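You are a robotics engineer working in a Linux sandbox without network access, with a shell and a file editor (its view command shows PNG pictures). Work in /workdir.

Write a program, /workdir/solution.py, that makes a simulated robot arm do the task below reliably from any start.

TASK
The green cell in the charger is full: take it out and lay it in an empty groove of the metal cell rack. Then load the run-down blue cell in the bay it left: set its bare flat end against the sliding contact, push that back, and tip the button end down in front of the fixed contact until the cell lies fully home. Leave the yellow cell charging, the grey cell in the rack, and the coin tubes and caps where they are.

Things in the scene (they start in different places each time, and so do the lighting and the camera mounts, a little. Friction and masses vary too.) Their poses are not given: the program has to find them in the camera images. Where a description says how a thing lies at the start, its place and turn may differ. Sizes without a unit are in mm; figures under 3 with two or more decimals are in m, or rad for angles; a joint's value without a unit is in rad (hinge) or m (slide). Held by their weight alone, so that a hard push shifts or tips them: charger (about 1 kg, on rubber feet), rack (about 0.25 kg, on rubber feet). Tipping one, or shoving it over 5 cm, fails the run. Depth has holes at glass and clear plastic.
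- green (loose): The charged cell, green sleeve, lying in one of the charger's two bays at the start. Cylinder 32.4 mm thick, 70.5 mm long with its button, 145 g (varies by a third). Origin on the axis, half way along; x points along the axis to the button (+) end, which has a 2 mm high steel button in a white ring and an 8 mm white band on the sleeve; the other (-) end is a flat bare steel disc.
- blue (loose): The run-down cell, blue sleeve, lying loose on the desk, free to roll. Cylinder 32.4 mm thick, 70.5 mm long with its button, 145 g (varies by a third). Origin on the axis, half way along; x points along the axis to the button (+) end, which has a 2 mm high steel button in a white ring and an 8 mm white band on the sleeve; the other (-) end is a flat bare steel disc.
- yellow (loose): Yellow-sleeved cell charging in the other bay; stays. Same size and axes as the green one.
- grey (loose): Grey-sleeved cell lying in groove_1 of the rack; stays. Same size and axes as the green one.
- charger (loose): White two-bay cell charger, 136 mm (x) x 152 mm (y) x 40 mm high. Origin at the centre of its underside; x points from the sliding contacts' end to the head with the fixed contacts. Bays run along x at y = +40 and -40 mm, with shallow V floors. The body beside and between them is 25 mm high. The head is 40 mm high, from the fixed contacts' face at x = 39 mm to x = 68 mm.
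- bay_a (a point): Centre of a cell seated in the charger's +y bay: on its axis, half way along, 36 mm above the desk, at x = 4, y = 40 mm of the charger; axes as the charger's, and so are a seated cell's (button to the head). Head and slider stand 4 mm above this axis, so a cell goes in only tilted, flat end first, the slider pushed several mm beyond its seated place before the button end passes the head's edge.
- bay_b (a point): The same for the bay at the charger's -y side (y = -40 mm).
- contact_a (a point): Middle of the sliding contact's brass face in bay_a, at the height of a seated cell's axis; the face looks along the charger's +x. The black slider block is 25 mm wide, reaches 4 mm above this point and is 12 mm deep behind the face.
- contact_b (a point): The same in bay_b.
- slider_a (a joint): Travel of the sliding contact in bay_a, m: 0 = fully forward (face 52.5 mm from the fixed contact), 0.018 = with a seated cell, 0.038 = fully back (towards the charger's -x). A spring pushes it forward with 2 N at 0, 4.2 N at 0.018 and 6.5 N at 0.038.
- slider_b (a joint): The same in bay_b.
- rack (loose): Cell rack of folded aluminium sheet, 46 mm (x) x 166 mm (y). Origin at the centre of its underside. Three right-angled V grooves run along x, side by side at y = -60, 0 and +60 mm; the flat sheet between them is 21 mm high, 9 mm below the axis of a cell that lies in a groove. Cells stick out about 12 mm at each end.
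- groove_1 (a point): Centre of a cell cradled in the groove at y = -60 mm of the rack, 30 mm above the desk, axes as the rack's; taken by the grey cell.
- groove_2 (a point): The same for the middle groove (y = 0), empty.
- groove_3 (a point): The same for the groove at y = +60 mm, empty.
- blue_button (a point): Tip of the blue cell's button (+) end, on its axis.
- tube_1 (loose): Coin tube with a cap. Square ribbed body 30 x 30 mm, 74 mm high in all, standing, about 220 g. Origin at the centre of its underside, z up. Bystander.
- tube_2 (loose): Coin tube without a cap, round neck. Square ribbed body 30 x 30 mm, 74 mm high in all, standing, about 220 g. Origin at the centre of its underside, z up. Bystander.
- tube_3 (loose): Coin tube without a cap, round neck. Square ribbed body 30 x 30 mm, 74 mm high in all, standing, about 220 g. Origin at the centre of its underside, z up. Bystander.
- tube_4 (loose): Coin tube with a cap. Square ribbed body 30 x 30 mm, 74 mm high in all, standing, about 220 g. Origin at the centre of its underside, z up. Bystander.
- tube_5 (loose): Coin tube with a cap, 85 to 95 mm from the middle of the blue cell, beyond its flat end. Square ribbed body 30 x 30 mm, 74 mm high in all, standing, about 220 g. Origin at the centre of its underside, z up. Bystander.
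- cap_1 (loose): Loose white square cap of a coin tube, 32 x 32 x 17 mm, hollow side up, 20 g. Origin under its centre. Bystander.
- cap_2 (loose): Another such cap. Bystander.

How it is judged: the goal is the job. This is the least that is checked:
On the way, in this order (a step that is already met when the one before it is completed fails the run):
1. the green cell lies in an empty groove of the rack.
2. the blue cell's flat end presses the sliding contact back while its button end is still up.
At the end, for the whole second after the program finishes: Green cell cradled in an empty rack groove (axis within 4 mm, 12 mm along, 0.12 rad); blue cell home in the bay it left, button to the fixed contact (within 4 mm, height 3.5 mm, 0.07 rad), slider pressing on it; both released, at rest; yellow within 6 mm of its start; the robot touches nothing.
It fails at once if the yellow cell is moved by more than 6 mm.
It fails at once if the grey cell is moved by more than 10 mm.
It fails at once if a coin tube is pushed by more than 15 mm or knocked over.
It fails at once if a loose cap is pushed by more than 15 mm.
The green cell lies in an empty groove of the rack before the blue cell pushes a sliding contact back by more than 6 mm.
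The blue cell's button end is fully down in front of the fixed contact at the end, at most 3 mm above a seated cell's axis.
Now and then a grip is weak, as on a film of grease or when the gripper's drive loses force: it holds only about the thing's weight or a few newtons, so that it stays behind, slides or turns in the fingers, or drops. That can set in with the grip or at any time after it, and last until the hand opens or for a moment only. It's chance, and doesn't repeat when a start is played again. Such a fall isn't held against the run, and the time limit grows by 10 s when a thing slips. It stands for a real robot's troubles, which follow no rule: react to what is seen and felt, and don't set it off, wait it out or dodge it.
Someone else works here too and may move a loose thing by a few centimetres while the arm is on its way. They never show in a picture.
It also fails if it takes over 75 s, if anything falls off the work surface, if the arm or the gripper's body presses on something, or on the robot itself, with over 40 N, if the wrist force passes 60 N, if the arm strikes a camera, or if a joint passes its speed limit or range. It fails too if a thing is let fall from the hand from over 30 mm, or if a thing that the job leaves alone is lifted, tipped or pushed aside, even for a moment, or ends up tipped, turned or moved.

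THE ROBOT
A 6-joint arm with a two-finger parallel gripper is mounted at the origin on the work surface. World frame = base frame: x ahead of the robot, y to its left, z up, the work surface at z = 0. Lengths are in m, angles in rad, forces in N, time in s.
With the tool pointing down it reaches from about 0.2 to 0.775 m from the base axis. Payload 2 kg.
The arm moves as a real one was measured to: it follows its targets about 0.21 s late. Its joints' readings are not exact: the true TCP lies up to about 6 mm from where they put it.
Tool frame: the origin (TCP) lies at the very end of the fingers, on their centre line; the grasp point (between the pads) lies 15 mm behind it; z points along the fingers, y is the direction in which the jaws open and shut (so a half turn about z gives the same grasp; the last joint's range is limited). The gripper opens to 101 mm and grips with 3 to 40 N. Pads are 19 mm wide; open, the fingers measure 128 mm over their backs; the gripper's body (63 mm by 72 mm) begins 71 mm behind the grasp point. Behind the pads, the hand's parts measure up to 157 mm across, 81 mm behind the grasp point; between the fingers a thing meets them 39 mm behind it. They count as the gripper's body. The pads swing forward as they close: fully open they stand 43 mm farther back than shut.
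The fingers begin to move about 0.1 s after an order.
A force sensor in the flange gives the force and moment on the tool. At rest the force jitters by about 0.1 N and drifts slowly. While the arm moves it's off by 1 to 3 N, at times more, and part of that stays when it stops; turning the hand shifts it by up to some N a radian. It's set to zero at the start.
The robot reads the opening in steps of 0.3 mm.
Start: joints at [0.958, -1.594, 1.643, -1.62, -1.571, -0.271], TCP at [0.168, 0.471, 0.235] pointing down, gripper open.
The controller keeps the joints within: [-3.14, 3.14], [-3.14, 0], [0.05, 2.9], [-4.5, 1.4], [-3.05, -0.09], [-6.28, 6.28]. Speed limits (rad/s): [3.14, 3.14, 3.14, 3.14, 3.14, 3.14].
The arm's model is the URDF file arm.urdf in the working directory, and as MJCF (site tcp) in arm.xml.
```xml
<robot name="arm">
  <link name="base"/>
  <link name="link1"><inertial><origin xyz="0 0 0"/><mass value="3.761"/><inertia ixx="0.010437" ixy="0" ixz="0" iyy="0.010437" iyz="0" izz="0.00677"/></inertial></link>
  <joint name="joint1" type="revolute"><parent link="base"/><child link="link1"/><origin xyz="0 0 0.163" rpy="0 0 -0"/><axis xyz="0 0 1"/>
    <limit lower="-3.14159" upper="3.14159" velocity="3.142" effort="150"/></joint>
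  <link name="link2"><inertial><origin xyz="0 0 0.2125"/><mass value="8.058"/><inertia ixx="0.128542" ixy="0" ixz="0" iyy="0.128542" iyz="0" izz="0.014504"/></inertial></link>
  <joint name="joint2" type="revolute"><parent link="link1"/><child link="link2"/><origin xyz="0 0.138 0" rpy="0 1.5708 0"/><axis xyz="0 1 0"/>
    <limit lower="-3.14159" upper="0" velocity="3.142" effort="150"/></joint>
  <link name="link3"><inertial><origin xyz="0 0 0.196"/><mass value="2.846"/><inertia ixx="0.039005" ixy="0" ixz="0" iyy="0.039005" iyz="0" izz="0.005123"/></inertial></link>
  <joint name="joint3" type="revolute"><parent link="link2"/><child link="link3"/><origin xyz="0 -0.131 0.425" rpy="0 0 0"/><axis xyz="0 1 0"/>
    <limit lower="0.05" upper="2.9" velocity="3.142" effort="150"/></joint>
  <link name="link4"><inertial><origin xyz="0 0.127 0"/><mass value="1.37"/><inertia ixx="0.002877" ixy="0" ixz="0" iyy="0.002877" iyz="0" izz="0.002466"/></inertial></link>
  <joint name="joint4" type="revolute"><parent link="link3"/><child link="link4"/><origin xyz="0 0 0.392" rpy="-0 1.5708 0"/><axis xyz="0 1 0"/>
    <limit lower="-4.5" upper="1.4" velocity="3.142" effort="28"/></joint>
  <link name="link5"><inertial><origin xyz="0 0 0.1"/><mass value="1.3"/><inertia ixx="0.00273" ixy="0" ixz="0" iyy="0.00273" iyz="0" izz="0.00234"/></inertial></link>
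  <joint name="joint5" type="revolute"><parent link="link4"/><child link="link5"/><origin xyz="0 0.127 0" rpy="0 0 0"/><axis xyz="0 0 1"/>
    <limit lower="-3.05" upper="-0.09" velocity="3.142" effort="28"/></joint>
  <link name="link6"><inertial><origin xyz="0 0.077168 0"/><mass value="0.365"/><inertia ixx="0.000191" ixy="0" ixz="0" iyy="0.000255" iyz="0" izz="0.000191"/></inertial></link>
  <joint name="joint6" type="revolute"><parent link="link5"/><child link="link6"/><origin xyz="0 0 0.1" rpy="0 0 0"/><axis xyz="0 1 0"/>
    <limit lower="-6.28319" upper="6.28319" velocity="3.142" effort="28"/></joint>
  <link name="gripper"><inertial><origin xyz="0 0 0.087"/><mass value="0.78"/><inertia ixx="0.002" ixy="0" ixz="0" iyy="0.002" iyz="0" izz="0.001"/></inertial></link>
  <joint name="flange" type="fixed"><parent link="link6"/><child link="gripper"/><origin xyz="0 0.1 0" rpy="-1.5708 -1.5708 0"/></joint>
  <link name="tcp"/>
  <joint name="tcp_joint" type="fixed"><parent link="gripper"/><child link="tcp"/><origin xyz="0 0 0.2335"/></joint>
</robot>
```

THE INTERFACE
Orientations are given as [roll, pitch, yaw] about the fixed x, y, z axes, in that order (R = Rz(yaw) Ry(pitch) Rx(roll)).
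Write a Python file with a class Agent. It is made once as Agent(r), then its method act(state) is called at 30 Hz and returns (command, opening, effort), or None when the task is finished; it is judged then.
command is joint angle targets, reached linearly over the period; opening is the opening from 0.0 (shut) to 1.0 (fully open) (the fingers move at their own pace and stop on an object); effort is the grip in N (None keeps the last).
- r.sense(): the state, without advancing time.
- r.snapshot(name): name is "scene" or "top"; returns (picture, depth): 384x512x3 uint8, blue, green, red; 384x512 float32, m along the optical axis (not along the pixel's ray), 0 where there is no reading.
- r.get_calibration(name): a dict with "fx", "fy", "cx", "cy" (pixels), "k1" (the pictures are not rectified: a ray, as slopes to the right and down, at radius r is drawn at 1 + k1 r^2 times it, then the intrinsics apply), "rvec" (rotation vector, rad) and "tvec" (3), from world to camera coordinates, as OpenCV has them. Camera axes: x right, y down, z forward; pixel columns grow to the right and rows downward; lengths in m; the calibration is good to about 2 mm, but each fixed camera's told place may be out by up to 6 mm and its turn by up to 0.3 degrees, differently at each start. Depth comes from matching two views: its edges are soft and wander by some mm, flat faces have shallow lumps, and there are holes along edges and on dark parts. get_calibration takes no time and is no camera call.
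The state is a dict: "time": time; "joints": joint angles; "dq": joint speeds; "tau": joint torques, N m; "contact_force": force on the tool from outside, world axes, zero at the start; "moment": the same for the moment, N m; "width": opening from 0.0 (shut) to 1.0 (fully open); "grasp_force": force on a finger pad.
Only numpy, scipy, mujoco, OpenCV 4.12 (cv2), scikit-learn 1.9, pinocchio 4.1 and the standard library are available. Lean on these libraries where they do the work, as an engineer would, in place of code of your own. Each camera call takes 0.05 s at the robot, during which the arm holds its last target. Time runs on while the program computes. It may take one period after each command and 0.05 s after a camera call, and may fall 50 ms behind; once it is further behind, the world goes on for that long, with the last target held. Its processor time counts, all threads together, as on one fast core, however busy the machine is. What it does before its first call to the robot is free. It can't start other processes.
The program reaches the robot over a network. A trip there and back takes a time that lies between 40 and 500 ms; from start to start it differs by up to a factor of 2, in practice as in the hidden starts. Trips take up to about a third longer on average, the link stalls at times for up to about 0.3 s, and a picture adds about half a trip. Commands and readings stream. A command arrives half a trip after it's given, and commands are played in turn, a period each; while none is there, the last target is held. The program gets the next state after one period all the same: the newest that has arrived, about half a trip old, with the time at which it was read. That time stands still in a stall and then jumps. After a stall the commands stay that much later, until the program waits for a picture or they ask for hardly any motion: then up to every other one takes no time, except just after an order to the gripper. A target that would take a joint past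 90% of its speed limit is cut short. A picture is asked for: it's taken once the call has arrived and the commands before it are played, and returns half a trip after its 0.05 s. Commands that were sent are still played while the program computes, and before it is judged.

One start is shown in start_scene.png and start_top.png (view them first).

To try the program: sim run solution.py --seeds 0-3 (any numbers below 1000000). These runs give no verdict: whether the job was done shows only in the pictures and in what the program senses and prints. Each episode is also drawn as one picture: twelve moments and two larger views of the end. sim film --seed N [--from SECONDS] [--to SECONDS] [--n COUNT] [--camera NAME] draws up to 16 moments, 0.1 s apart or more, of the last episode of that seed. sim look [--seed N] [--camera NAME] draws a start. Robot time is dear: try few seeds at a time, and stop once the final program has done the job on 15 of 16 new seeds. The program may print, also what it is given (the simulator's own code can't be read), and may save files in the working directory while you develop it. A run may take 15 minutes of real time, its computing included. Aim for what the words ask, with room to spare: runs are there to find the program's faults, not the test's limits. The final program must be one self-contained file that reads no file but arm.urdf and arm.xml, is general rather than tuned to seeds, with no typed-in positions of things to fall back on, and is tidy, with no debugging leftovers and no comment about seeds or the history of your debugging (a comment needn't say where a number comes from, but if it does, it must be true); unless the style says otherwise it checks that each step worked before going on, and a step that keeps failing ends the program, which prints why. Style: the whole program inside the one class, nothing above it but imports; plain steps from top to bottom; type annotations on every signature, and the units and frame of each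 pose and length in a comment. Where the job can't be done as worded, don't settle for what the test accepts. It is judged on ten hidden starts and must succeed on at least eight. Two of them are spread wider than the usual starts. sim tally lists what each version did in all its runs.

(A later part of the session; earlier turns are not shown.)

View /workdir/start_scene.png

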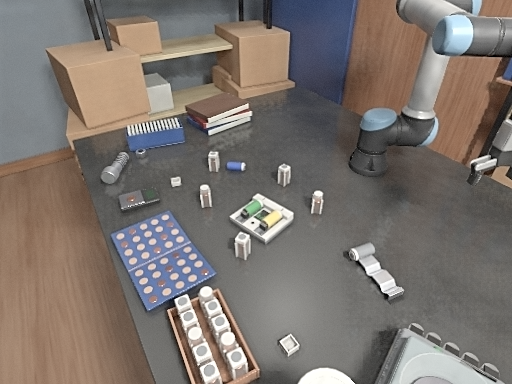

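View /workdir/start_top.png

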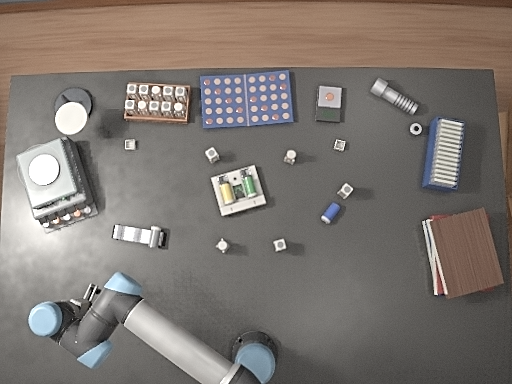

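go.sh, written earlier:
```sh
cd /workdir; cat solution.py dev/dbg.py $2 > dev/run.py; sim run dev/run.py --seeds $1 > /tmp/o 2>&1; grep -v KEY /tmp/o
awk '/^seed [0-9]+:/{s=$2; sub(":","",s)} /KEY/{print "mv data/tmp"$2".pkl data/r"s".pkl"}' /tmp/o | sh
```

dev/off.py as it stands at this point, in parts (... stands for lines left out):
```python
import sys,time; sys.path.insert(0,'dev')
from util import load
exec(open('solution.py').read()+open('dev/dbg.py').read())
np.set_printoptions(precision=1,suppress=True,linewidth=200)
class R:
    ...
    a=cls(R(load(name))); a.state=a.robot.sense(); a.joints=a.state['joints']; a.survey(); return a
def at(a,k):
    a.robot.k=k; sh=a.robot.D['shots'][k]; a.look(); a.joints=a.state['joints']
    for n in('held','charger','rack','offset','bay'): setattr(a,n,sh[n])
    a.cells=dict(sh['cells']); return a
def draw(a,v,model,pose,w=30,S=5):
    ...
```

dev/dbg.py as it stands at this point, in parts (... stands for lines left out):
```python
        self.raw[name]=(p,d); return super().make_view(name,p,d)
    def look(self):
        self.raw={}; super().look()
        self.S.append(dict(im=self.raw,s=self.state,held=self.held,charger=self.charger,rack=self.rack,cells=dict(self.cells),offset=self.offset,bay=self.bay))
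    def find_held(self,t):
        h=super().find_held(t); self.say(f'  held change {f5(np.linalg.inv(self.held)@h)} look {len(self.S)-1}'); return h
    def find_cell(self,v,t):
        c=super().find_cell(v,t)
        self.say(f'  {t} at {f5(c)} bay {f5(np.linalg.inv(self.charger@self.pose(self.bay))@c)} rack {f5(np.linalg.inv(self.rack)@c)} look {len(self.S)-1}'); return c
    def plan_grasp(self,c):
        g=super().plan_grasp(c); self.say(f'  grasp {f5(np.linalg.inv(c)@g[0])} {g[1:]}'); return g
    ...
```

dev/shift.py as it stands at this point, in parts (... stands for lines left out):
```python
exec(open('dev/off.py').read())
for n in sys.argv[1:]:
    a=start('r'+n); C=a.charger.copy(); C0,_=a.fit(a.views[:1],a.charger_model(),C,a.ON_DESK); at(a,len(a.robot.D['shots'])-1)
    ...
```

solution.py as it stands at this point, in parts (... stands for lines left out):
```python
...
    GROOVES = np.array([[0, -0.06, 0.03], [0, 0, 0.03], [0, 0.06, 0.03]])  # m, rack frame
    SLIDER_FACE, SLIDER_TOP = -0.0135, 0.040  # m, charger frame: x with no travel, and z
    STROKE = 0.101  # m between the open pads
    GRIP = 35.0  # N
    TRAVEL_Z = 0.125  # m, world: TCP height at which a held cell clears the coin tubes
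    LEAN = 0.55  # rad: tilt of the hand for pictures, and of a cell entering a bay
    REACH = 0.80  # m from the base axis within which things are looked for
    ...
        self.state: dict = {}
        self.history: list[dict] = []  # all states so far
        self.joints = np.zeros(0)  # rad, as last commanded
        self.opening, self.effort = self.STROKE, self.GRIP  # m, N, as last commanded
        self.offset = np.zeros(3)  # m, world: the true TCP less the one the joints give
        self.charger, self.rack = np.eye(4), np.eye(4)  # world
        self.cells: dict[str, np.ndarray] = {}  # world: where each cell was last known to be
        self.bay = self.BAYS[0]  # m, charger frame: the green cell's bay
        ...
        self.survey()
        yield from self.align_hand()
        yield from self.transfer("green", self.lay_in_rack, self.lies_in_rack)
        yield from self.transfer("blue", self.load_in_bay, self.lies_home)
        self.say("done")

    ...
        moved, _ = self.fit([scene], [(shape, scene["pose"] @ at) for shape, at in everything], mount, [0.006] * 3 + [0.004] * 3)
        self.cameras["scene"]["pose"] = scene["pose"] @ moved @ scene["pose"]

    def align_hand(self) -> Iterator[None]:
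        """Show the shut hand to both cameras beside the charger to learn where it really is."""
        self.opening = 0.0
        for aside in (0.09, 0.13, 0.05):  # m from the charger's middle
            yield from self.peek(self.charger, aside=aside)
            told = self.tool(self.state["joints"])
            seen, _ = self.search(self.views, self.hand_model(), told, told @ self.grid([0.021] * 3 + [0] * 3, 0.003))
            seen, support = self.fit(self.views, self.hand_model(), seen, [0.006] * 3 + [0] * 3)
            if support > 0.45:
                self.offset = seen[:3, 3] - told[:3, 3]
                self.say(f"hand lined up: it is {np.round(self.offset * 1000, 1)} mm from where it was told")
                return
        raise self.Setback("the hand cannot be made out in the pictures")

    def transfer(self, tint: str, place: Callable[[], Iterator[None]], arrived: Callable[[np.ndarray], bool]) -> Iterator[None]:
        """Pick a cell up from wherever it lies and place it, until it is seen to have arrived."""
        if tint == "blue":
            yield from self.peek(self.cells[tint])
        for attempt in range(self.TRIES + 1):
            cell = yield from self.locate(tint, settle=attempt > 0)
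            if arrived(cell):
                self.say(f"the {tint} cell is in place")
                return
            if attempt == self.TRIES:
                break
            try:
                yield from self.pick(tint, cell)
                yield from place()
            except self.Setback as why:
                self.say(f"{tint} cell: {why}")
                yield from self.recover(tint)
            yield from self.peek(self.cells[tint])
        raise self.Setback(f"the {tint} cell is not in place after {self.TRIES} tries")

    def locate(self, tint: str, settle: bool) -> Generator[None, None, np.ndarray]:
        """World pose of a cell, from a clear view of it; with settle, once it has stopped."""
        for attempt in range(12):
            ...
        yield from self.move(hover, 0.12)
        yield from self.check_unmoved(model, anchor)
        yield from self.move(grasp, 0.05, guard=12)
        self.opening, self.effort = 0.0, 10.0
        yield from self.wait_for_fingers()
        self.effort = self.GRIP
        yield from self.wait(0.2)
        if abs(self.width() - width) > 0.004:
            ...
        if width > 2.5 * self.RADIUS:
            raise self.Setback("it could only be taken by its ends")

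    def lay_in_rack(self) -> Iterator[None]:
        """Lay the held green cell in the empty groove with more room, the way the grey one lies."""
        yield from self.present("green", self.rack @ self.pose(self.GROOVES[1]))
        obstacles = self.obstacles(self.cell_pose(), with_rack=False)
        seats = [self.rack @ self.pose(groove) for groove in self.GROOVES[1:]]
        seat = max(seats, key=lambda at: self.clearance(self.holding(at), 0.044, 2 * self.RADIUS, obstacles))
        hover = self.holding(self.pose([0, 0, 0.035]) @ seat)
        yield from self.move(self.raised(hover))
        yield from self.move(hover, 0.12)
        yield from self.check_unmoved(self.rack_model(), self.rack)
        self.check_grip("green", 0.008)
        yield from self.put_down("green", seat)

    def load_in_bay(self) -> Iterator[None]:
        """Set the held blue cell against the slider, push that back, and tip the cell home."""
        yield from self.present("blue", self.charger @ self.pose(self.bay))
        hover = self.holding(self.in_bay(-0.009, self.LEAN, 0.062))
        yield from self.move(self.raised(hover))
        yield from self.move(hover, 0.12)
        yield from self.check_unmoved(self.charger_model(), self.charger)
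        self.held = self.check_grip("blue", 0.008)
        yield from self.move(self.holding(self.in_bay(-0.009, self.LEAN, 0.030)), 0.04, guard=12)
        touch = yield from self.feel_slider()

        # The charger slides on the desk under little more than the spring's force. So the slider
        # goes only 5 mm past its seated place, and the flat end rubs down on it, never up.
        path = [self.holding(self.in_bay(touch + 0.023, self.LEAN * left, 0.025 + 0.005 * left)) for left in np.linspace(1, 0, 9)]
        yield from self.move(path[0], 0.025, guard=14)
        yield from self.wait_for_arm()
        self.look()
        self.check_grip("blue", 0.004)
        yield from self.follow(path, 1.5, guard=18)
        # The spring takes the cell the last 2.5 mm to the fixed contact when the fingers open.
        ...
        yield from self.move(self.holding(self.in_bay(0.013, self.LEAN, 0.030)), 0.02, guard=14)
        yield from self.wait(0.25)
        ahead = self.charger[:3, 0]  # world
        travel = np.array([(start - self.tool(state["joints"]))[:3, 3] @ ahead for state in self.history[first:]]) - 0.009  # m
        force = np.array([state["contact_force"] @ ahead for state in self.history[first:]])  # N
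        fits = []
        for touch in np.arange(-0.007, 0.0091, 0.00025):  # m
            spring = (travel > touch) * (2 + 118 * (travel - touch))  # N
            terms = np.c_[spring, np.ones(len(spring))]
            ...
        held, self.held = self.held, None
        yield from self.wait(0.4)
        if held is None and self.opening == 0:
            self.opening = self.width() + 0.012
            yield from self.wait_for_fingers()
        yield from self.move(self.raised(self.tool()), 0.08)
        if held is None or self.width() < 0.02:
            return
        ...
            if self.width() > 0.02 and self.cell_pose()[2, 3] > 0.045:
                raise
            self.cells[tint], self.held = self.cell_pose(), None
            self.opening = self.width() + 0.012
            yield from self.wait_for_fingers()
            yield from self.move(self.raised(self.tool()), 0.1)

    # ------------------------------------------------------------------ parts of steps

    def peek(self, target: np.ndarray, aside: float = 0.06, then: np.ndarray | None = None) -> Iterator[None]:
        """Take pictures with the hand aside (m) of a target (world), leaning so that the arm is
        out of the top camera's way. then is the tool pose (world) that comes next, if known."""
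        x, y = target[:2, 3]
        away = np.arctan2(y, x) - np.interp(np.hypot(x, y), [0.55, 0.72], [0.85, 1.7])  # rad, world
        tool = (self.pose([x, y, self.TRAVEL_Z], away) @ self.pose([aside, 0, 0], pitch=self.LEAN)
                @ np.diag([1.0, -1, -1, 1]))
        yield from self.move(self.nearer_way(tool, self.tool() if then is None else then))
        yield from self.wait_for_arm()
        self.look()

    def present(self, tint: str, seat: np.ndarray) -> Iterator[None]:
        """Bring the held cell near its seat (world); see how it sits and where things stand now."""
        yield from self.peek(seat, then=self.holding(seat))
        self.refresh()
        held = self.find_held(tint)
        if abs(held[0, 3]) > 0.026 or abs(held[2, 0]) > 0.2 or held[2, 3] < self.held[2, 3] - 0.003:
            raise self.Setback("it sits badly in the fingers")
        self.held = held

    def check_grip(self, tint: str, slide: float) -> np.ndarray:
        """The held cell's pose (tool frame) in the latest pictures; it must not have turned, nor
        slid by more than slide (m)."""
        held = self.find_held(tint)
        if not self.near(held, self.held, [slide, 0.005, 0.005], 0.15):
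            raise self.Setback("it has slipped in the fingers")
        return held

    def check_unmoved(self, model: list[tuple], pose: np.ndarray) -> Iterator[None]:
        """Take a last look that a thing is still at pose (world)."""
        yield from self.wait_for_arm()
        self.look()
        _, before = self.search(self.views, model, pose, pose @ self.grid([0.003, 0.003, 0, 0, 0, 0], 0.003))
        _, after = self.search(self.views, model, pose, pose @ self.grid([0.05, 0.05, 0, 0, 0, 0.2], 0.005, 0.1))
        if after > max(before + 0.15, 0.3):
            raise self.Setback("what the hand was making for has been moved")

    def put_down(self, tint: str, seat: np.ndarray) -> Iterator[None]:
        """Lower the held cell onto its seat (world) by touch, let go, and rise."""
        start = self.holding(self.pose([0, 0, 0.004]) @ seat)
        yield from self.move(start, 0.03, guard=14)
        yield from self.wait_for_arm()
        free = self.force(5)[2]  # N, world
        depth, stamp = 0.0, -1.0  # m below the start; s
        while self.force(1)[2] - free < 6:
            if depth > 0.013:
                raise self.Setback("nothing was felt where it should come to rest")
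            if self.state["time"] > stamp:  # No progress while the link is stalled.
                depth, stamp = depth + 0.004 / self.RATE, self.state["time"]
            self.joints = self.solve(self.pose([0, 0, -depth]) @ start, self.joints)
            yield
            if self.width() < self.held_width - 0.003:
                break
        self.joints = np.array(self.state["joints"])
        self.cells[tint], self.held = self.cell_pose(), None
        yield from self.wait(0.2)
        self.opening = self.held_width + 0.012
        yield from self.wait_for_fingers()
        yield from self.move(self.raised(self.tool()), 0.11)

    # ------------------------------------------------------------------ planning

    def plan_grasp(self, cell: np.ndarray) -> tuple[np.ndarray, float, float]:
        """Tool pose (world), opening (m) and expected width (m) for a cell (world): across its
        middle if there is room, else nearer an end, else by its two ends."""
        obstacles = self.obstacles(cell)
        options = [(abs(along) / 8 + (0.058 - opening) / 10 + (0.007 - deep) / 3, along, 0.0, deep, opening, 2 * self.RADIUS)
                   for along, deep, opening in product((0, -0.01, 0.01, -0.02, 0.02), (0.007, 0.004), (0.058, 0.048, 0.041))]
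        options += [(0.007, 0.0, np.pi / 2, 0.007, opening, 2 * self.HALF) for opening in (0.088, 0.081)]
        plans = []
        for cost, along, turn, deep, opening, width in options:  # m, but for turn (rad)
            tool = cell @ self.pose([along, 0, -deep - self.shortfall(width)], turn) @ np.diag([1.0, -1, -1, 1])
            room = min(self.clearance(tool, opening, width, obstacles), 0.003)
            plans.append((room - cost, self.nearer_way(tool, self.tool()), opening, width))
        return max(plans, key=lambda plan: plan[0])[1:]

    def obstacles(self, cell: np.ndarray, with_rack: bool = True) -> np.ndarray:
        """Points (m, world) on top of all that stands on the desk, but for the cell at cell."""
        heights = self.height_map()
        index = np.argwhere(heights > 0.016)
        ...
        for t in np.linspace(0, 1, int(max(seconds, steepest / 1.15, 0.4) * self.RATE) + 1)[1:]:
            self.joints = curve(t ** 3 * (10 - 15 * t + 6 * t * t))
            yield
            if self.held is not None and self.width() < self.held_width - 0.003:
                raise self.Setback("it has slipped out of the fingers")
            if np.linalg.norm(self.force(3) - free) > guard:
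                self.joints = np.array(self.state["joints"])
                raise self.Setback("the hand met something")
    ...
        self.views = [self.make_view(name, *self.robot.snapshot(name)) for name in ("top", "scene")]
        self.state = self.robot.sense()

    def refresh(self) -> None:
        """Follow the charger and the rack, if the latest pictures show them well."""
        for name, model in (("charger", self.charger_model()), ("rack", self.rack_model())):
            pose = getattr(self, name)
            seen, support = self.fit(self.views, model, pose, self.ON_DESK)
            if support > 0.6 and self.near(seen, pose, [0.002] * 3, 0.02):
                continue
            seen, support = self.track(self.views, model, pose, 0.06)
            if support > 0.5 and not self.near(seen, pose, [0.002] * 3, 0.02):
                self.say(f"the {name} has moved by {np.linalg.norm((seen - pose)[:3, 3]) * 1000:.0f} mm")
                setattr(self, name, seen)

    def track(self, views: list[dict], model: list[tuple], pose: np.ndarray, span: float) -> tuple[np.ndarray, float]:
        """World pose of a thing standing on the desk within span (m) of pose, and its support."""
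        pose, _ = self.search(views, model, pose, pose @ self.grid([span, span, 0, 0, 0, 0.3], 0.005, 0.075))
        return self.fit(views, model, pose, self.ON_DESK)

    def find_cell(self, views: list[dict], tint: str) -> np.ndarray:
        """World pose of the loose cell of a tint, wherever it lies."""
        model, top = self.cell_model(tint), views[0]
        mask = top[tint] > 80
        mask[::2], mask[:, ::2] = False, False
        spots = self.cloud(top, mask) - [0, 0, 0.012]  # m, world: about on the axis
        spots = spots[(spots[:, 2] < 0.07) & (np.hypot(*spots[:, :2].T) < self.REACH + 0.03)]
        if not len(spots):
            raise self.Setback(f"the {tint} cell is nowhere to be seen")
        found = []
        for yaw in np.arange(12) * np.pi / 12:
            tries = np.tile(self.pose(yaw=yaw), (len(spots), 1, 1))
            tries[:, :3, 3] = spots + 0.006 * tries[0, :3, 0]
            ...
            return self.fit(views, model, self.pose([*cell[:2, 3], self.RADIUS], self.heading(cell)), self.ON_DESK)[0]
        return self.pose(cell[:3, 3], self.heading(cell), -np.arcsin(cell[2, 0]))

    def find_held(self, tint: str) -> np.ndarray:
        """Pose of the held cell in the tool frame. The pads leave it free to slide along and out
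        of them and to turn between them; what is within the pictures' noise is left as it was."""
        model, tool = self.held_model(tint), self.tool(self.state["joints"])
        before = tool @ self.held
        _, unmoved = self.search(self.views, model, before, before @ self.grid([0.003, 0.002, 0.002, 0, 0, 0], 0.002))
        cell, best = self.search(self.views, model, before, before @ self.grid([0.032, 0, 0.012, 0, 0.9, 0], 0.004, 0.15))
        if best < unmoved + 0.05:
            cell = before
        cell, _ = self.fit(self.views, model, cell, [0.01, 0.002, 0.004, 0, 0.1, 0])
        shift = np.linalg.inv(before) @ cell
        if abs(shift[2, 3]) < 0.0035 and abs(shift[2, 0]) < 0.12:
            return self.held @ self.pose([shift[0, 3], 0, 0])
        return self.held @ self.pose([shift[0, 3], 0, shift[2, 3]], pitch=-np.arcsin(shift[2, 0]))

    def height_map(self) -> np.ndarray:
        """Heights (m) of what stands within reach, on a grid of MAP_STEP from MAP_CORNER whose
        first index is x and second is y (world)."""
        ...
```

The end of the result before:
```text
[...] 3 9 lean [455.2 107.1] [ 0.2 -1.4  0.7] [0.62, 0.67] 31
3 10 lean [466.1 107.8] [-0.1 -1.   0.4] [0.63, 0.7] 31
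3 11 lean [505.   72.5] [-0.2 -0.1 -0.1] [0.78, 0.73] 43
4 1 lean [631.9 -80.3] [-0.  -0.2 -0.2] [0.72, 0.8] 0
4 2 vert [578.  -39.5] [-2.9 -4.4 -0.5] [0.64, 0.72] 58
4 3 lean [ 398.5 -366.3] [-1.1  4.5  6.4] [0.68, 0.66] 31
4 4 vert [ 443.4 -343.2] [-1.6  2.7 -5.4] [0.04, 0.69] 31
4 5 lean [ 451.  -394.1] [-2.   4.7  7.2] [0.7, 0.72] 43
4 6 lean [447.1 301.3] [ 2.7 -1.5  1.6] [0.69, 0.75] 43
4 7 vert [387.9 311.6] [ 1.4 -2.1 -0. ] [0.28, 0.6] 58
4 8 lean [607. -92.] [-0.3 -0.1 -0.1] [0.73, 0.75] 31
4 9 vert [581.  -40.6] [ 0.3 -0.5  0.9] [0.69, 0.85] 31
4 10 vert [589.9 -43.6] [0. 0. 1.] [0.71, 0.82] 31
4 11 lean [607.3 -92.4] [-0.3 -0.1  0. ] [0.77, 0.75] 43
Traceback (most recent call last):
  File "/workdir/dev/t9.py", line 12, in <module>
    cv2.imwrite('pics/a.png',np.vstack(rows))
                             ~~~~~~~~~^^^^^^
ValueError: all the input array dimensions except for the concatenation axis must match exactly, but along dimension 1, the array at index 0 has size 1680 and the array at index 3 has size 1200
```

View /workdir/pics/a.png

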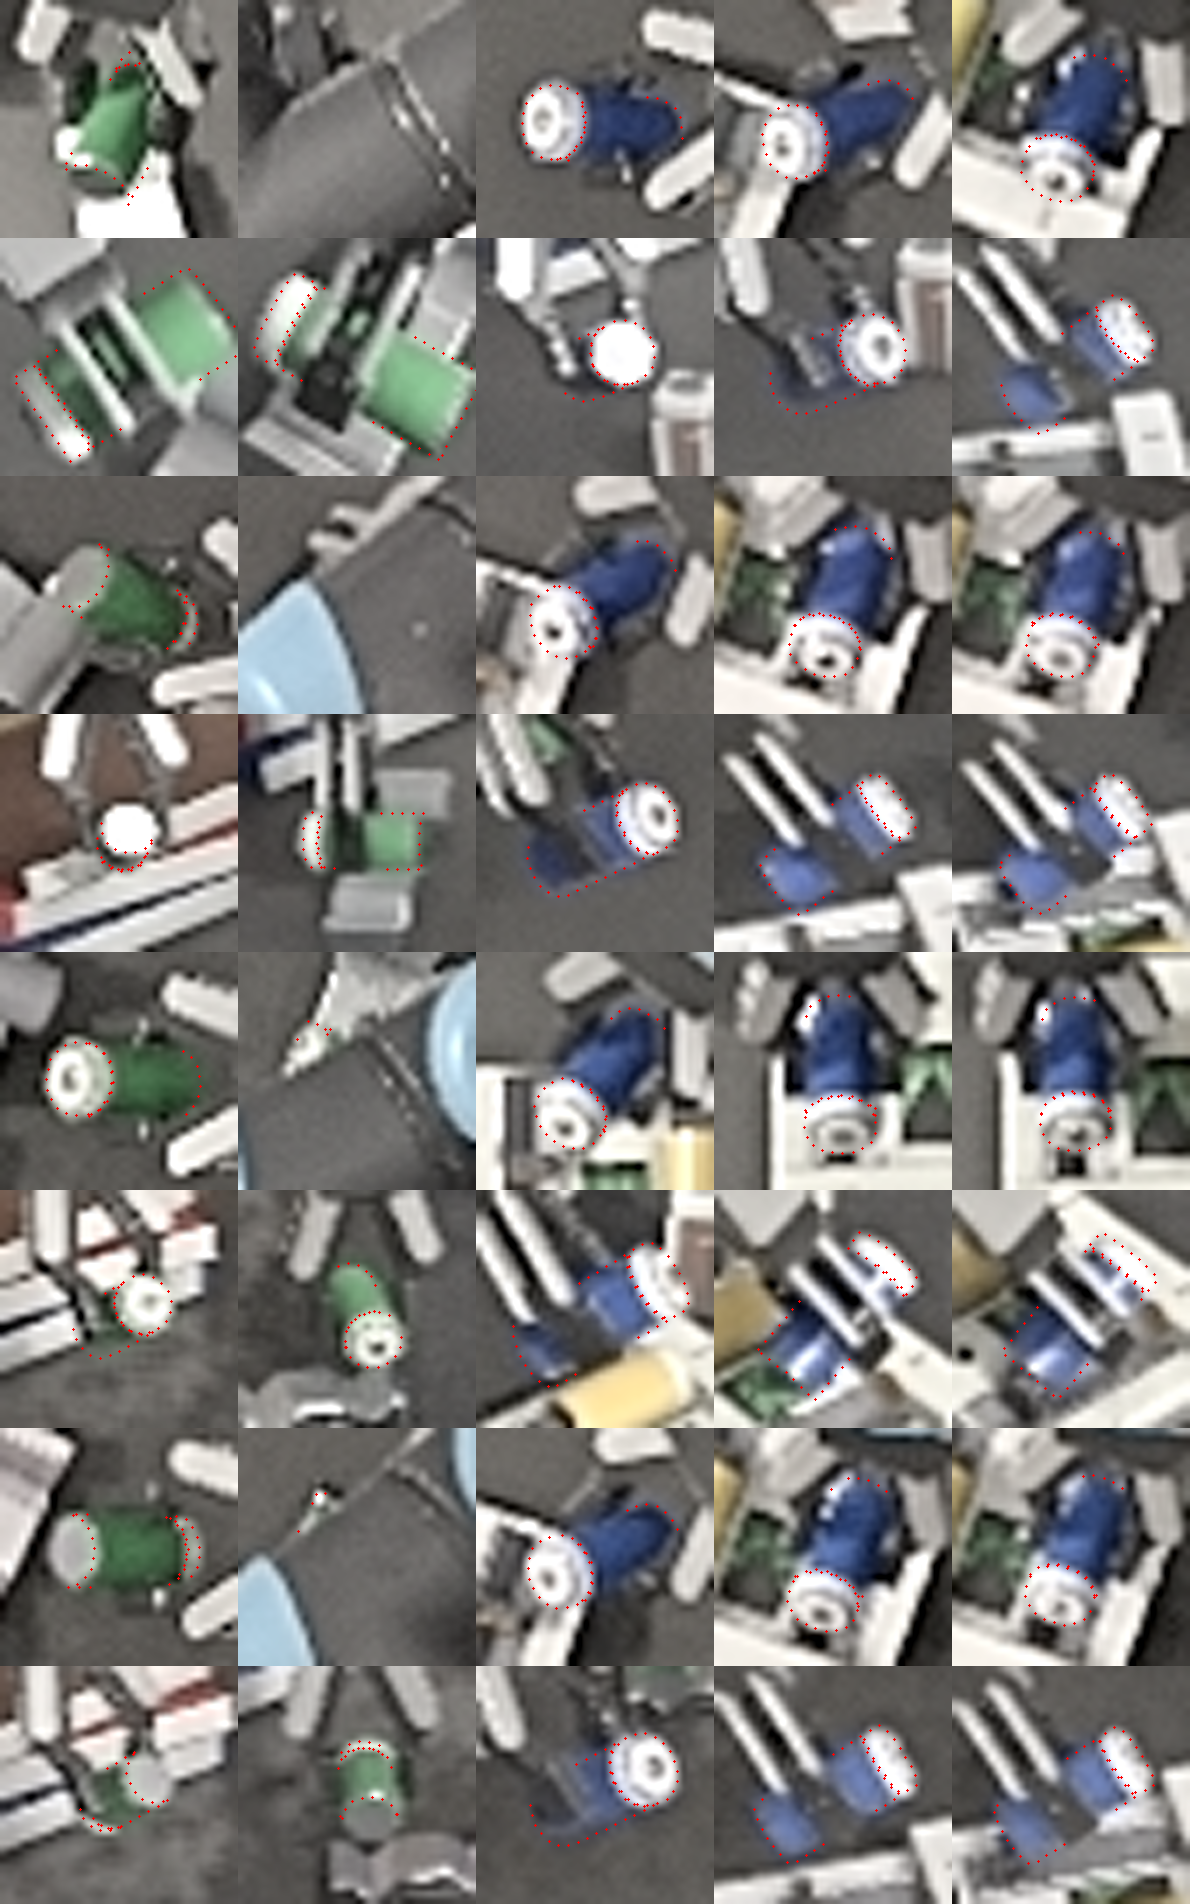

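```bash
cd /workdir; python - <<'E'
s=open('solution.py').read()
def swap(start,end,new):
    global s
    a=s.index(start); b=s.index(end,a); s=s[:a]+new+s[b:]
swap("    def align_hand","    def transfer",'''    def align_hand(self) -> Iterator[None]:
        """Learn where the hand really is: show it to both cameras beside the charger, then touch
        the top of the green cell with the shut fingers for its height."""
        self.opening = 0.0
        for aside in (0.09, 0.13, 0.05):  # m from the charger's middle
            yield from self.peek(self.charger, aside)
            if self.find_hand(0.021):
                break
        else:
            raise self.Setback("the hand cannot be made out in the pictures")
        self.offset = self.seen_offset.copy()
        self.refresh()
        crown = self.charger @ self.pose(self.bay + [0, 0, self.RADIUS])
        start = self.nearer_way(self.pose([0, 0, 0.006]) @ crown @ self.DOWN, self.tool())
        yield from self.move(self.raised(start))
        yield from self.move(start, 0.1)
        if (yield from self.feel_down(0.011)):
            self.offset[2] += crown[2, 3] - self.tool()[2, 3]
        self.say(f"the hand is {np.round(self.offset * 1000, 1)} mm from where its joints put it")
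        yield from self.move(self.pose([0, 0, 0.02]) @ self.tool(), 0.1)

''')
swap("    def transfer","    def locate",'''    def transfer(self, tint: str, place: Callable[[], Iterator[None]], arrived: Callable[[np.ndarray], bool]) -> Iterator[None]:
        """Pick a cell up and place it, from wherever it ends up, until it is seen to have arrived."""
        for _ in range(self.TRIES):
            try:
                yield from self.pick(tint)
                yield from place()
            except self.Setback as why:
                self.say(f"{tint} cell: {why}")
                yield from self.recover(tint)
            yield from self.locate(tint)
            if arrived(self.cells[tint]):
                self.say(f"the {tint} cell is in place")
                return
        raise self.Setback(f"the {tint} cell is not in place after {self.TRIES} tries")

''')
s=s.replace('''        yield from self.transfer("blue", self.load''','''        yield from self.locate("blue")
        yield from self.transfer("blue", self.load''')
swap("    def locate","    def pick",'''    def locate(self, tint: str) -> Iterator[None]:
        """Get a clear view of a loose cell and note where it lies, once it has stopped."""
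        yield from self.peek(self.cells[tint])
        misses = 0
        for _ in range(15):
            self.refresh()
            try:
                cell = self.find_cell(self.views, tint)
            except self.Setback:
                misses += 1
                if misses > 3:
                    raise
                yield from self.peek(self.cells[tint], 0.06 + 0.08 * misses * (-1) ** misses)
                continue
            shift = np.linalg.norm(cell[:3, 3] - self.cells[tint][:3, 3])  # m
            self.cells[tint] = cell
            if shift < 0.005:
                return
            if np.linalg.norm(cell[:2, 3] - self.tool()[:2, 3]) > 0.14 or shift > 0.06:
                yield from self.peek(cell)
            else:
                yield from self.wait(0.15)
                self.look()
        raise self.Setback(f"the {tint} cell does not come to rest")

''')
swap("    def pick","        self.opening, self.effort = 0.0, 10.0",'''    def pick(self, tint: str) -> Iterator[None]:
        """Grasp a loose cell and lift it to travel height."""
        cell, seat = self.cells[tint], self.charger @ self.pose(self.bay)
        model, anchor = self.cell_model(tint), cell
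        if tint == "green" and self.near(cell, seat, [0.007, 0.005, 0.006], 0.17):
            cell, model, anchor = seat, self.charger_model(), self.charger
        grasp, self.opening, width = self.plan_grasp(cell)
        yield from self.hover(self.pose([0, 0, 0.045]) @ grasp)
        if self.moved(model, anchor, 0.15) is not None:
            raise self.Setback("it is no longer where it was")
        yield from self.move(grasp, 0.05, guard=12)
''')
s=s.replace("self.opening, self.effort = 0.0, 10.0","self.opening, self.effort = 0.0, self.LIGHT_GRIP").replace("self.effort = self.GRIP","self.effort = self.FIRM_GRIP").replace("self.STROKE, self.GRIP","self.STROKE, self.LIGHT_GRIP")
s=s.replace("    GRIP = 35.0  # N\n","    LIGHT_GRIP, FIRM_GRIP = 10.0, 35.0  # N\n    DOWN = np.diag([1.0, -1.0, -1.0, 1.0])  # the tool pointing down a frame's z axis\n").replace("np.diag([1.0, -1, -1, 1])","self.DOWN")
swap("    def lay_in_rack","        touch = yield from self.feel_slider()",'''    def lay_in_rack(self) -> Iterator[None]:
        """Lay the held green cell in the empty groove with more room, the way the grey one lies."""
        for _ in range(self.TRIES):
            yield from self.present("green", self.rack @ self.pose(self.GROOVES[1]))
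            obstacles = self.obstacles(self.cell_pose(), with_rack=False)
            seats = [self.rack @ self.pose(groove) for groove in self.GROOVES[1:]]
            seat = max(seats, key=lambda at: self.clearance(self.holding(at), 0.044, 2 * self.RADIUS, obstacles))
            yield from self.hover(self.holding(self.pose([0, 0, 0.035]) @ seat))
            if self.moved(self.rack_model(), self.rack, 0.15) is None:
                break
        else:
            raise self.Setback("the rack does not stay put")
        self.check_grip("green")
        yield from self.put_down("green", seat)

    def load_in_bay(self) -> Iterator[None]:
        """Set the held blue cell against the slider, push that back, and tip the cell home."""
        for _ in range(self.TRIES):
            yield from self.present("blue", self.charger @ self.pose(self.bay))
            yield from self.hover(self.holding(self.in_bay(-0.010, self.LEAN, 0.062)))
            if self.moved(self.charger_model(), self.charger, 0.15) is None:
                break
        else:
            raise self.Setback("the charger does not stay put")
        self.check_grip("blue")
        yield from self.move(self.holding(self.in_bay(-0.010, self.LEAN, 0.030)), 0.04, guard=12)
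''')
s=s.replace('self.check_grip("blue", 0.004)','self.check_grip("blue")').replace("[first:]]) - 0.009","[first:]]) - 0.010").replace("np.arange(-0.007, 0.0091","np.arange(-0.009, 0.0091")
swap("    def peek","    # ------------------------------------------------------------------ planning",'''    def peek(self, target: np.ndarray, aside: float = 0.06, then: np.ndarray | None = None) -> Iterator[None]:
        """Take pictures with the hand aside (m) of a target (world), leaning so that the arm is
        out of the top camera's way. then is the tool pose (world) that comes next, if known."""
        x, y = target[:2, 3]
        away = np.arctan2(y, x) - np.interp(np.hypot(x, y), [0.55, 0.72], [0.85, 1.7])  # rad, world
        tool = self.pose([x, y, self.TRAVEL_Z], away) @ self.pose([aside, 0, 0], pitch=self.LEAN)
        if self.held is not None:  # The scene camera gets a side view of the cell.
            sight = (np.linalg.inv(self.cameras["scene"]["pose"] @ tool))[:3, 3]
            tool = tool @ self.pose(yaw=np.arctan2(sight[1], sight[0]) - np.pi / 2)
        if self.tool()[2, 3] < self.TRAVEL_Z - 0.005:
            yield from self.move(self.raised(self.tool()), 0.11)
        yield from self.move(self.nearer_way(tool @ self.DOWN, self.tool() if then is None else then))
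        yield from self.wait_for_arm()
        self.look()
        if self.offset.any() and self.find_hand(0.009):
            # Keep the height that was felt, and put the hand on the top camera's line of sight to it.
            sight = np.linalg.inv(self.cameras["top"]["pose"])[:3, 3] - self.tool()[:3, 3]
            self.offset = self.seen_offset + sight / sight[2] * (self.offset[2] - self.seen_offset[2])

    def present(self, tint: str, seat: np.ndarray) -> Iterator[None]:
        """Bring the held cell near its seat (world); see how it sits and where things stand now."""
        yield from self.peek(seat, then=self.holding(seat))
        self.refresh()
        held = self.find_held(tint)
        if not self.near(held, self.held, [0.022, 0.005, 0.007], 0.22) or abs(held[0, 3]) > 0.024:
            raise self.Setback("it has slipped in the fingers")
        if not self.near(held, self.held, [0.005] * 3, 0.22):
            self.held = self.held @ self.pose([(np.linalg.inv(self.held) @ held)[0, 3], 0, 0])

    def hover(self, tool: np.ndarray) -> Iterator[None]:
        """Come to a tool pose (world) from above and take a last pair of pictures."""
        if not self.near(self.tool(), tool, [0.01, 0.01, 0.03], 0.2):
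            if self.tool()[2, 3] < self.TRAVEL_Z - 0.005:
                yield from self.move(self.raised(self.tool()), 0.11)
            yield from self.move(self.raised(tool))
        yield from self.move(tool, 0.12)
        yield from self.wait_for_arm()
        self.look()

    def check_grip(self, tint: str) -> None:
        """Make sure from the latest pictures that the held cell has not slid or turned."""
        self.find_hand(0.003)
        if not self.near(self.find_held(tint), self.held, [0.009, 0.006, 0.007], 0.22):
            raise self.Setback("it has slipped in the fingers")

    def put_down(self, tint: str, seat: np.ndarray) -> Iterator[None]:
        """Lower the held cell onto its seat (world) by touch, and let go."""
        yield from self.move(self.holding(self.pose([0, 0, 0.005]) @ seat), 0.03, guard=14)
        self.effort = self.LIGHT_GRIP  # lets the seat level the cell between the pads
        if not (yield from self.feel_down(0.015)):
            raise self.Setback("nothing was felt where it should come to rest")
        self.cells[tint], self.held = self.cell_pose(), None
        yield from self.wait(0.1)
        self.opening = self.held_width + 0.012
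        yield from self.wait_for_fingers()

    def feel_down(self, limit: float) -> Generator[None, None, bool]:
        """Creep down by at most limit (m) and stop on contact. Returns whether there was one."""
        yield from self.wait_for_arm()
        start, free = self.tool(), self.force(3)[2]  # world; N
        depth, stamp = 0.0, -1.0  # m below the start; s
        while self.force(1)[2] - free < 6:
            self.check_width()
            if depth > limit:
                return False
            if self.state["time"] > stamp:  # No progress while the link is stalled.
                depth, stamp = depth + 0.005 / self.RATE, self.state["time"]
            self.joints = self.solve(self.pose([0, 0, -depth]) @ start, self.joints)
            yield
        self.joints = np.array(self.state["joints"])
        return True

    def check_width(self) -> None:
        """Make sure the fingers have not closed on where the held cell was."""
        if self.held is not None and self.width() < self.held_width - 0.003:
            raise self.Setback("it has slipped out of the fingers")

''')
s=s.replace('''            if self.held is not None and self.width() < self.held_width - 0.003:
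                raise self.Setback("it has slipped out of the fingers")
            if np''','''            self.check_width()
            if np''')
swap("    def refresh","    def track",'''    def refresh(self) -> None:
        """Follow the charger and the rack in the latest pictures."""
        poses = []
        for name, model, pose in (("charger", self.charger_model(), self.charger), ("rack", self.rack_model(), self.rack)):
            rough = self.moved(model, pose, 0.08)
            seen, support = self.fit(self.views, model, pose if rough is None else rough, self.ON_DESK)
            poses.append(seen if support > 0.5 and not self.near(seen, pose, [0.0025] * 3, 0.03) else pose)
            if not self.near(poses[-1], pose, [0.005] * 3, 0.1):
                self.say(f"the {name} has moved by {np.linalg.norm((seen - pose)[:3, 3]) * 1000:.0f} mm")
        self.charger, self.rack = poses

    def moved(self, model: list[tuple], pose: np.ndarray, margin: float) -> np.ndarray | None:
        """A world pose that suits the latest pictures better than pose by margin, if there is one."""
        _, before = self.search(self.views, model, pose, pose @ self.grid([0.003, 0.003, 0, 0, 0, 0], 0.003))
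        other, after = self.search(self.views, model, pose, pose @ self.grid([0.06, 0.06, 0, 0, 0, 0.3], 0.005))
        return other if after > max(before + margin, 0.3) else None

    def find_hand(self, span: float) -> bool:
        """Look for the hand within span (m) of where it last showed; returns whether it was seen."""
        told = self.pose(-self.offset) @ self.tool(self.state["joints"])
        model, guess = self.hand_model(), self.pose(self.seen_offset) @ told
        guess, _ = self.search(self.views, model, guess, guess @ self.grid([span] * 3 + [0] * 3, 0.003))
        seen, support = self.fit(self.views, model, guess, [0.004] * 3 + [0] * 3)
        if support > 0.45:
            self.seen_offset = seen[:3, 3] - told[:3, 3]
        return support > 0.45

''')
swap("    def find_held","    def height_map",'''    def find_held(self, tint: str) -> np.ndarray:
        """Pose of the held cell in the tool frame, measured against the hand in the same pictures.
        The pads leave it free to slide along and out of them and to turn between them."""
        model = self.held_model(tint)
        tool = self.pose(self.seen_offset - self.offset) @ self.tool(self.state["joints"])
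        before = tool @ self.held
        _, unmoved = self.search(self.views, model, before, before @ self.grid([0.003, 0.002, 0.002, 0, 0, 0], 0.002))
        cell, best = self.search(self.views, model, before, before @ self.grid([0.032, 0, 0.012, 0, 1.2, 0], 0.004, 0.15))
        cell, _ = self.fit(self.views, model, cell if best > unmoved + 0.08 else before, [0.005, 0.001, 0.003, 0, 0.08, 0])
        shift = np.linalg.inv(before) @ cell
        return self.held @ self.pose([shift[0, 3], 0, shift[2, 3]], pitch=-np.arcsin(shift[2, 0]))

''')
s=s.replace('''        self.charger, self.rack = np.eye''','''        self.seen_offset = np.zeros(3)  # m, world: the same as the last pictures showed it
        self.charger, self.rack = np.eye''')
s=s.replace('''            self.opening = self.width() + 0.012
            yield from self.wait_for_fingers()
            yield from self.move(self.raised(self.tool()), 0.1)
''','''            self.opening = self.width() + 0.012
            yield from self.wait_for_fingers()
''')
open('solution.py','w').write(s)
s=open('dev/dbg.py').read()
s=s.replace("offset=self.offset,","offset=self.offset.copy(),seen_offset=self.seen_offset.copy(),")
s=s.replace("    def dump","""    def find_hand(self,span):
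        ok=super().find_hand(span); self.say(f'  hand {ok} seen {np.round(self.seen_offset*1e3,1)}'); return ok
    def dump""").replace(" bay {f5(np.linalg.inv(self.charger@self.pose(self.bay))@c)} rack {f5(np.linalg.inv(self.rack)@c)}"," {min(('bay',f5(np.linalg.inv(self.charger@self.pose(self.bay))@c)),('rack',f5(np.linalg.inv(self.rack)@c)),key=lambda x:np.hypot(*x[1][:2]))}")
open('dev/dbg.py','w').write(s)
s=open('dev/off.py').read().replace("'offset','bay')","'offset','seen_offset','bay')")
open('dev/off.py','w').write(s)
E
sh dev/go.sh 1,5,6,7 ; python dev/shift.py 1 5 6 7
```

```text
seed 1: ran (53.73 s, 1.48 s of it while the program computed)
  peaks (forces smoothed over 0.04 s; joint_speed as a share of its limit): {'wrist_N': 15.28, 'joint_speed': 0.67}
  printed:
      0.3 s    blue at [494.3, 225.7, 16.2, -141.5, 0.0] ('bay', [30.6, -310.9, -19.8, 18.1, 0.0]) look 0
      4.0 s    hand True seen [-9.5  8.  -3.8]
      8.6 s  the hand is [-9.5  8.  -3.5] mm from where its joints put it
      9.0 s    grasp [0.0, 0.0, -10.4, -180.0, 0.0] (0.058, 0.0324)
     16.2 s    hand True seen [-9.2  9.   2. ]
     16.2 s    held change [-1.6, 0.0, -3.8, 0.0, 0.9] look 3
     19.5 s    hand True seen [-7.5 15.6 -0.6]
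     19.5 s    held change [-1.6, 0.0, -0.9, 0.0, -0.5] look 4
     22.3 s    touched at [0.1, 0.6, 3.2, 0.0, 0.0]
     24.8 s    hand True seen [-10.4  11.4   1.5]
     24.8 s    green at [536.3, -330.6, 28.8, -107.3, 0.3] ('rack', [-3.0, 60.4, 28.8, -1.3, 0.3]) look 5
     25.4 s    green at [536.8, -330.4, 28.9, -106.6, -1.5] ('rack', [-3.3, 60.8, 28.9, -0.5, -1.5]) look 6
     25.4 s  the green cell is in place
     28.3 s    hand True seen [-8.3  6.1 -3. ]
     28.3 s    blue at [497.1, 227.8, 16.2, -141.7, 0.0] ('bay', [27.3, -311.8, -19.8, 17.9, 0.0]) look 7
     28.3 s    grasp [0.0, 0.0, -10.4, 0.0, 0.0] (0.058, 0.0324)
     36.1 s    hand True seen [-9.4  6.6 -1.8]
     36.1 s    held change [-1.8, 0.0, -2.5, 0.0, -0.7] look 9
     38.1 s    hand True seen [-8.9  7.1 -2.3]
     38.1 s    held change [-0.4, 0.0, -0.1, 0.0, 0.7] look 10
     40.7 s  the slider was met -0.2 mm from where it was foreseen
     42.5 s    hand True seen [-9.   6.9 -2.5]
     42.5 s    held change [-0.8, 0.0, -1.4, 0.0, 0.9] look 11
     46.8 s    touched at [0.5, 0.2, 2.8, -0.0, 0.1]
     52.3 s    hand True seen [-9.5  8.3 -3.5]
     52.3 s    blue at [631.4, -53.0, 35.8, -158.5, -2.9] ('bay', [-0.5, -1.9, -0.2, 1.0, -2.9]) look 12
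     52.3 s  the blue cell is in place
     52.3 s  done
seed 5: ran (51.68 s, 1.08 s of it while the program computed)
  peaks (forces smoothed over 0.04 s; joint_speed as a share of its limit): {'wrist_N': 17.26, 'joint_speed': 0.65}
  printed:
      0.5 s    blue at [430.6, -239.0, 16.2, 94.2, 0.0] ('bay', [88.1, 230.4, -19.8, -75.7, 0.0]) look 0
      4.4 s    hand True seen [-4.1 -1.5 -4.8]
      8.5 s  the hand is [-4.1 -1.5 -3.3] mm from where its joints put it
      8.9 s    grasp [0.0, -0.0, -10.4, 0.0, 0.0] (0.058, 0.0324)
     16.7 s    hand True seen [-1.4 -3.3 -4.2]
     16.7 s    held change [-3.1, 0.0, -0.8, 0.0, -1.0] look 3
     19.2 s    hand True seen [-1.9 -4.7 -4.4]
     19.2 s    held change [-2.9, 0.0, 0.6, 0.0, -0.3] look 4
     22.5 s    touched at [0.1, -0.1, 0.6, 0.0, 0.0]
     26.0 s    hand True seen [-0.9 -4.  -3. ]
     26.0 s    green at [483.5, 416.4, 31.1, 63.4, 0.6] ('rack', [-2.1, 60.1, 31.1, 0.0, 0.6]) look 5
     26.0 s  the green cell is in place
     29.4 s    hand True seen [-4.8  0.7 -2.5]
     29.4 s    blue at [431.3, -239.0, 16.2, 94.0, 0.0] ('bay', [87.4, 230.2, -19.8, -75.9, 0.0]) look 6
     29.4 s    grasp [0.0, 0.0, -10.4, -0.0, 0.0] (0.058, 0.0324)
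     36.8 s    hand True seen [-4.1 -2.  -4.5]
     36.8 s    held change [-2.6, -0.0, -1.4, 0.0, 1.3] look 8
     38.8 s    hand True seen [-3.2 -1.1 -3.4]
     38.8 s    held change [-1.7, -0.0, -1.1, 0.0, 2.9] look 9
     41.4 s  the slider was met -3.0 mm from where it was foreseen
     43.1 s    hand True seen [-3.4 -1.2 -3.1]
     43.1 s    held change [-1.6, 0.0, -1.1, 0.0, 4.2] look 10
     47.6 s    touched at [0.5, 0.1, 1.4, -0.0, 0.1]
     50.2 s    hand True seen [-4.2 -1.1 -4.7]
     50.2 s    blue at [558.7, -26.3, 36.9, 170.1, -2.6] ('bay', [-0.7, -1.4, 0.9, 0.2, -2.6]) look 11
     50.2 s  the blue cell is in place
     50.2 s  done
seed 6: ran (47.39 s, 1.31 s of it while the program computed)
  peaks (forces smoothed over 0.04 s; joint_speed as a share of its limit): {'wrist_N': 13.87, 'joint_speed': 0.62}
  printed:
      0.3 s    blue at [454.2, -364.7, 16.2, -76.6, 0.0] ('bay', [94.1, 443.2, -19.8, 109.3, 0.0]) look 0
      4.2 s    hand True seen [-3.5 -2.4 -3.2]
      7.7 s  the hand is [-3.5 -2.4 -3.4] mm from where its joints put it
      8.1 s    grasp [-0.0, 0.0, -10.4, 0.0, 0.0] (0.058, 0.0324)
     13.4 s    hand True seen [-4.1 -3.6 -0.7]
     13.4 s    held change [-1.7, 0.0, -2.2, 0.0, 2.9] look 3
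     16.1 s    hand True seen [-5.1 -4.3 -3.7]
     16.1 s    held change [-1.4, 0.0, 0.6, 0.0, 1.2] look 4
     19.5 s    touched at [-0.2, -0.7, 0.8, 0.0, -0.0]
     22.1 s    hand True seen [-4.2 -3.8 -1.4]
     22.1 s    green at [477.7, 153.1, 33.2, 127.0, 0.4] ('rack', [-0.4, 61.7, 33.2, 0.9, 0.4]) look 5
     22.1 s  the green cell is in place
     24.9 s    hand True seen [-4.5  0.1  0.8]
     24.9 s    blue at [453.6, -364.1, 16.2, -77.6, 0.0] ('bay', [94.8, 442.7, -19.8, 108.3, 0.0]) look 6
     24.9 s    grasp [0.0, -0.0, -10.4, -180.0, 0.0] (0.058, 0.0324)
     33.1 s    hand True seen [-4.4 -2.7 -3.1]
     33.1 s    held change [1.8, -0.0, -1.3, 0.0, 2.2] look 8
     34.9 s    hand True seen [-3.3 -2.6 -0.3]
     34.9 s    held change [2.2, -0.0, -2.8, 0.0, 4.2] look 9
     37.5 s  the slider was met +5.0 mm from where it was foreseen
     39.4 s    hand True seen [-3.7 -3.4 -0.5]
     39.4 s    held change [-0.2, -0.0, -2.5, 0.0, 0.4] look 10
     43.3 s    touched at [0.1, -0.1, 1.2, 0.0, 0.0]
     45.9 s    hand True seen [-4.2 -3.1 -4.1]
     45.9 s    blue at [597.6, 65.4, 36.2, 173.7, -1.5] ('bay', [-0.5, 0.9, 0.2, 0.4, -1.5]) look 11
     45.9 s  the blue cell is in place
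     45.9 s  done
seed 7: ran (50.17 s, 1.52 s of it while the program computed)
  peaks (forces smoothed over 0.04 s; joint_speed as a share of its limit): {'wrist_N': 16.69, 'joint_speed': 0.67}
  printed:
      0.3 s    blue at [577.2, -282.7, 16.2, 162.2, 0.0] ('bay', [-76.1, 273.2, -19.8, -5.3, 0.0]) look 0
      4.3 s    hand True seen [ 1.5 -2.  -3.8]
      8.1 s  the hand is [ 1.5 -2.  -3.3] mm from where its joints put it
      8.5 s    grasp [0.0, 0.0, -10.4, 0.0, 0.0] (0.058, 0.0324)
     16.2 s    hand True seen [ 1.2 -3.7 -2.9]
     16.2 s    held change [-4.9, 0.0, -1.3, 0.0, -0.8] look 3
     18.4 s    hand True seen [ 2.9 -3.3 -0.2]
     18.4 s    held change [-1.5, 0.0, 1.1, 0.0, 2.2] look 4
     21.7 s    touched at [0.2, -0.4, 0.2, -0.0, 0.0]
     24.3 s    hand True seen [ 1.2 -5.  -2. ]
     24.3 s    green at [376.0, 305.2, 29.8, 42.2, -0.7] ('rack', [-4.7, 60.8, 29.8, -1.6, -0.7]) look 5
     24.9 s    green at [376.0, 305.1, 30.1, 42.7, -0.8] ('rack', [-4.8, 60.7, 30.1, -1.2, -0.8]) look 6
     24.9 s  the green cell is in place
     28.2 s    hand True seen [-0.2 -0.5 -1.3]
     28.2 s    blue at [577.3, -282.0, 16.2, 161.2, 0.0] ('bay', [-76.0, 272.4, -19.8, -6.3, 0.0]) look 7
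     28.2 s    grasp [0.0, 0.0, -10.4, -0.0, 0.0] (0.058, 0.0324)
     35.5 s    hand True seen [ 1.1 -2.3 -4.1]
     35.5 s    held change [-1.4, 0.0, -0.7, 0.0, 1.0] look 9
     37.2 s    hand True seen [ 1.2 -1.8 -2.6]
     37.2 s    held change [0.1, 0.0, -0.9, 0.0, 4.1] look 10
     39.9 s  the slider was met -0.2 mm from where it was foreseen
     41.6 s    hand True seen [ 1.1 -1.6 -2.3]
     41.6 s    held change [-2.0, 0.0, -1.6, 0.0, 1.0] look 11
     46.2 s    touched at [0.5, 0.0, 0.7, 0.0, 0.1]
     48.7 s    hand True seen [ 0.9 -2.  -3.7]
     48.7 s    blue at [562.6, 0.6, 36.7, 169.0, -1.4] ('bay', [-0.4, -0.2, 0.7, 1.5, -1.4]) look 12
     48.7 s  the blue cell is in place
     48.7 s  done
seed 1 drawn, picture: /workdir/pics/film_25_1.png
seed 5 drawn, picture: /workdir/pics/film_25_5.png
seed 6 drawn, picture: /workdir/pics/film_25_6.png
seed 7 drawn, picture: /workdir/pics/film_25_7.png
4 run
1 charger shift [0.1, 0.1, 0.0, -0.0, 0.0] 0.93
5 charger shift [-0.4, -0.0, 0.0, 0.1, 0.0] 0.96
6 charger shift [-2.7, -0.3, 0.0, -1.3, 0.0] 0.93
7 charger shift [0.6, 0.1, 0.0, -0.3, 0.0] 0.89
```

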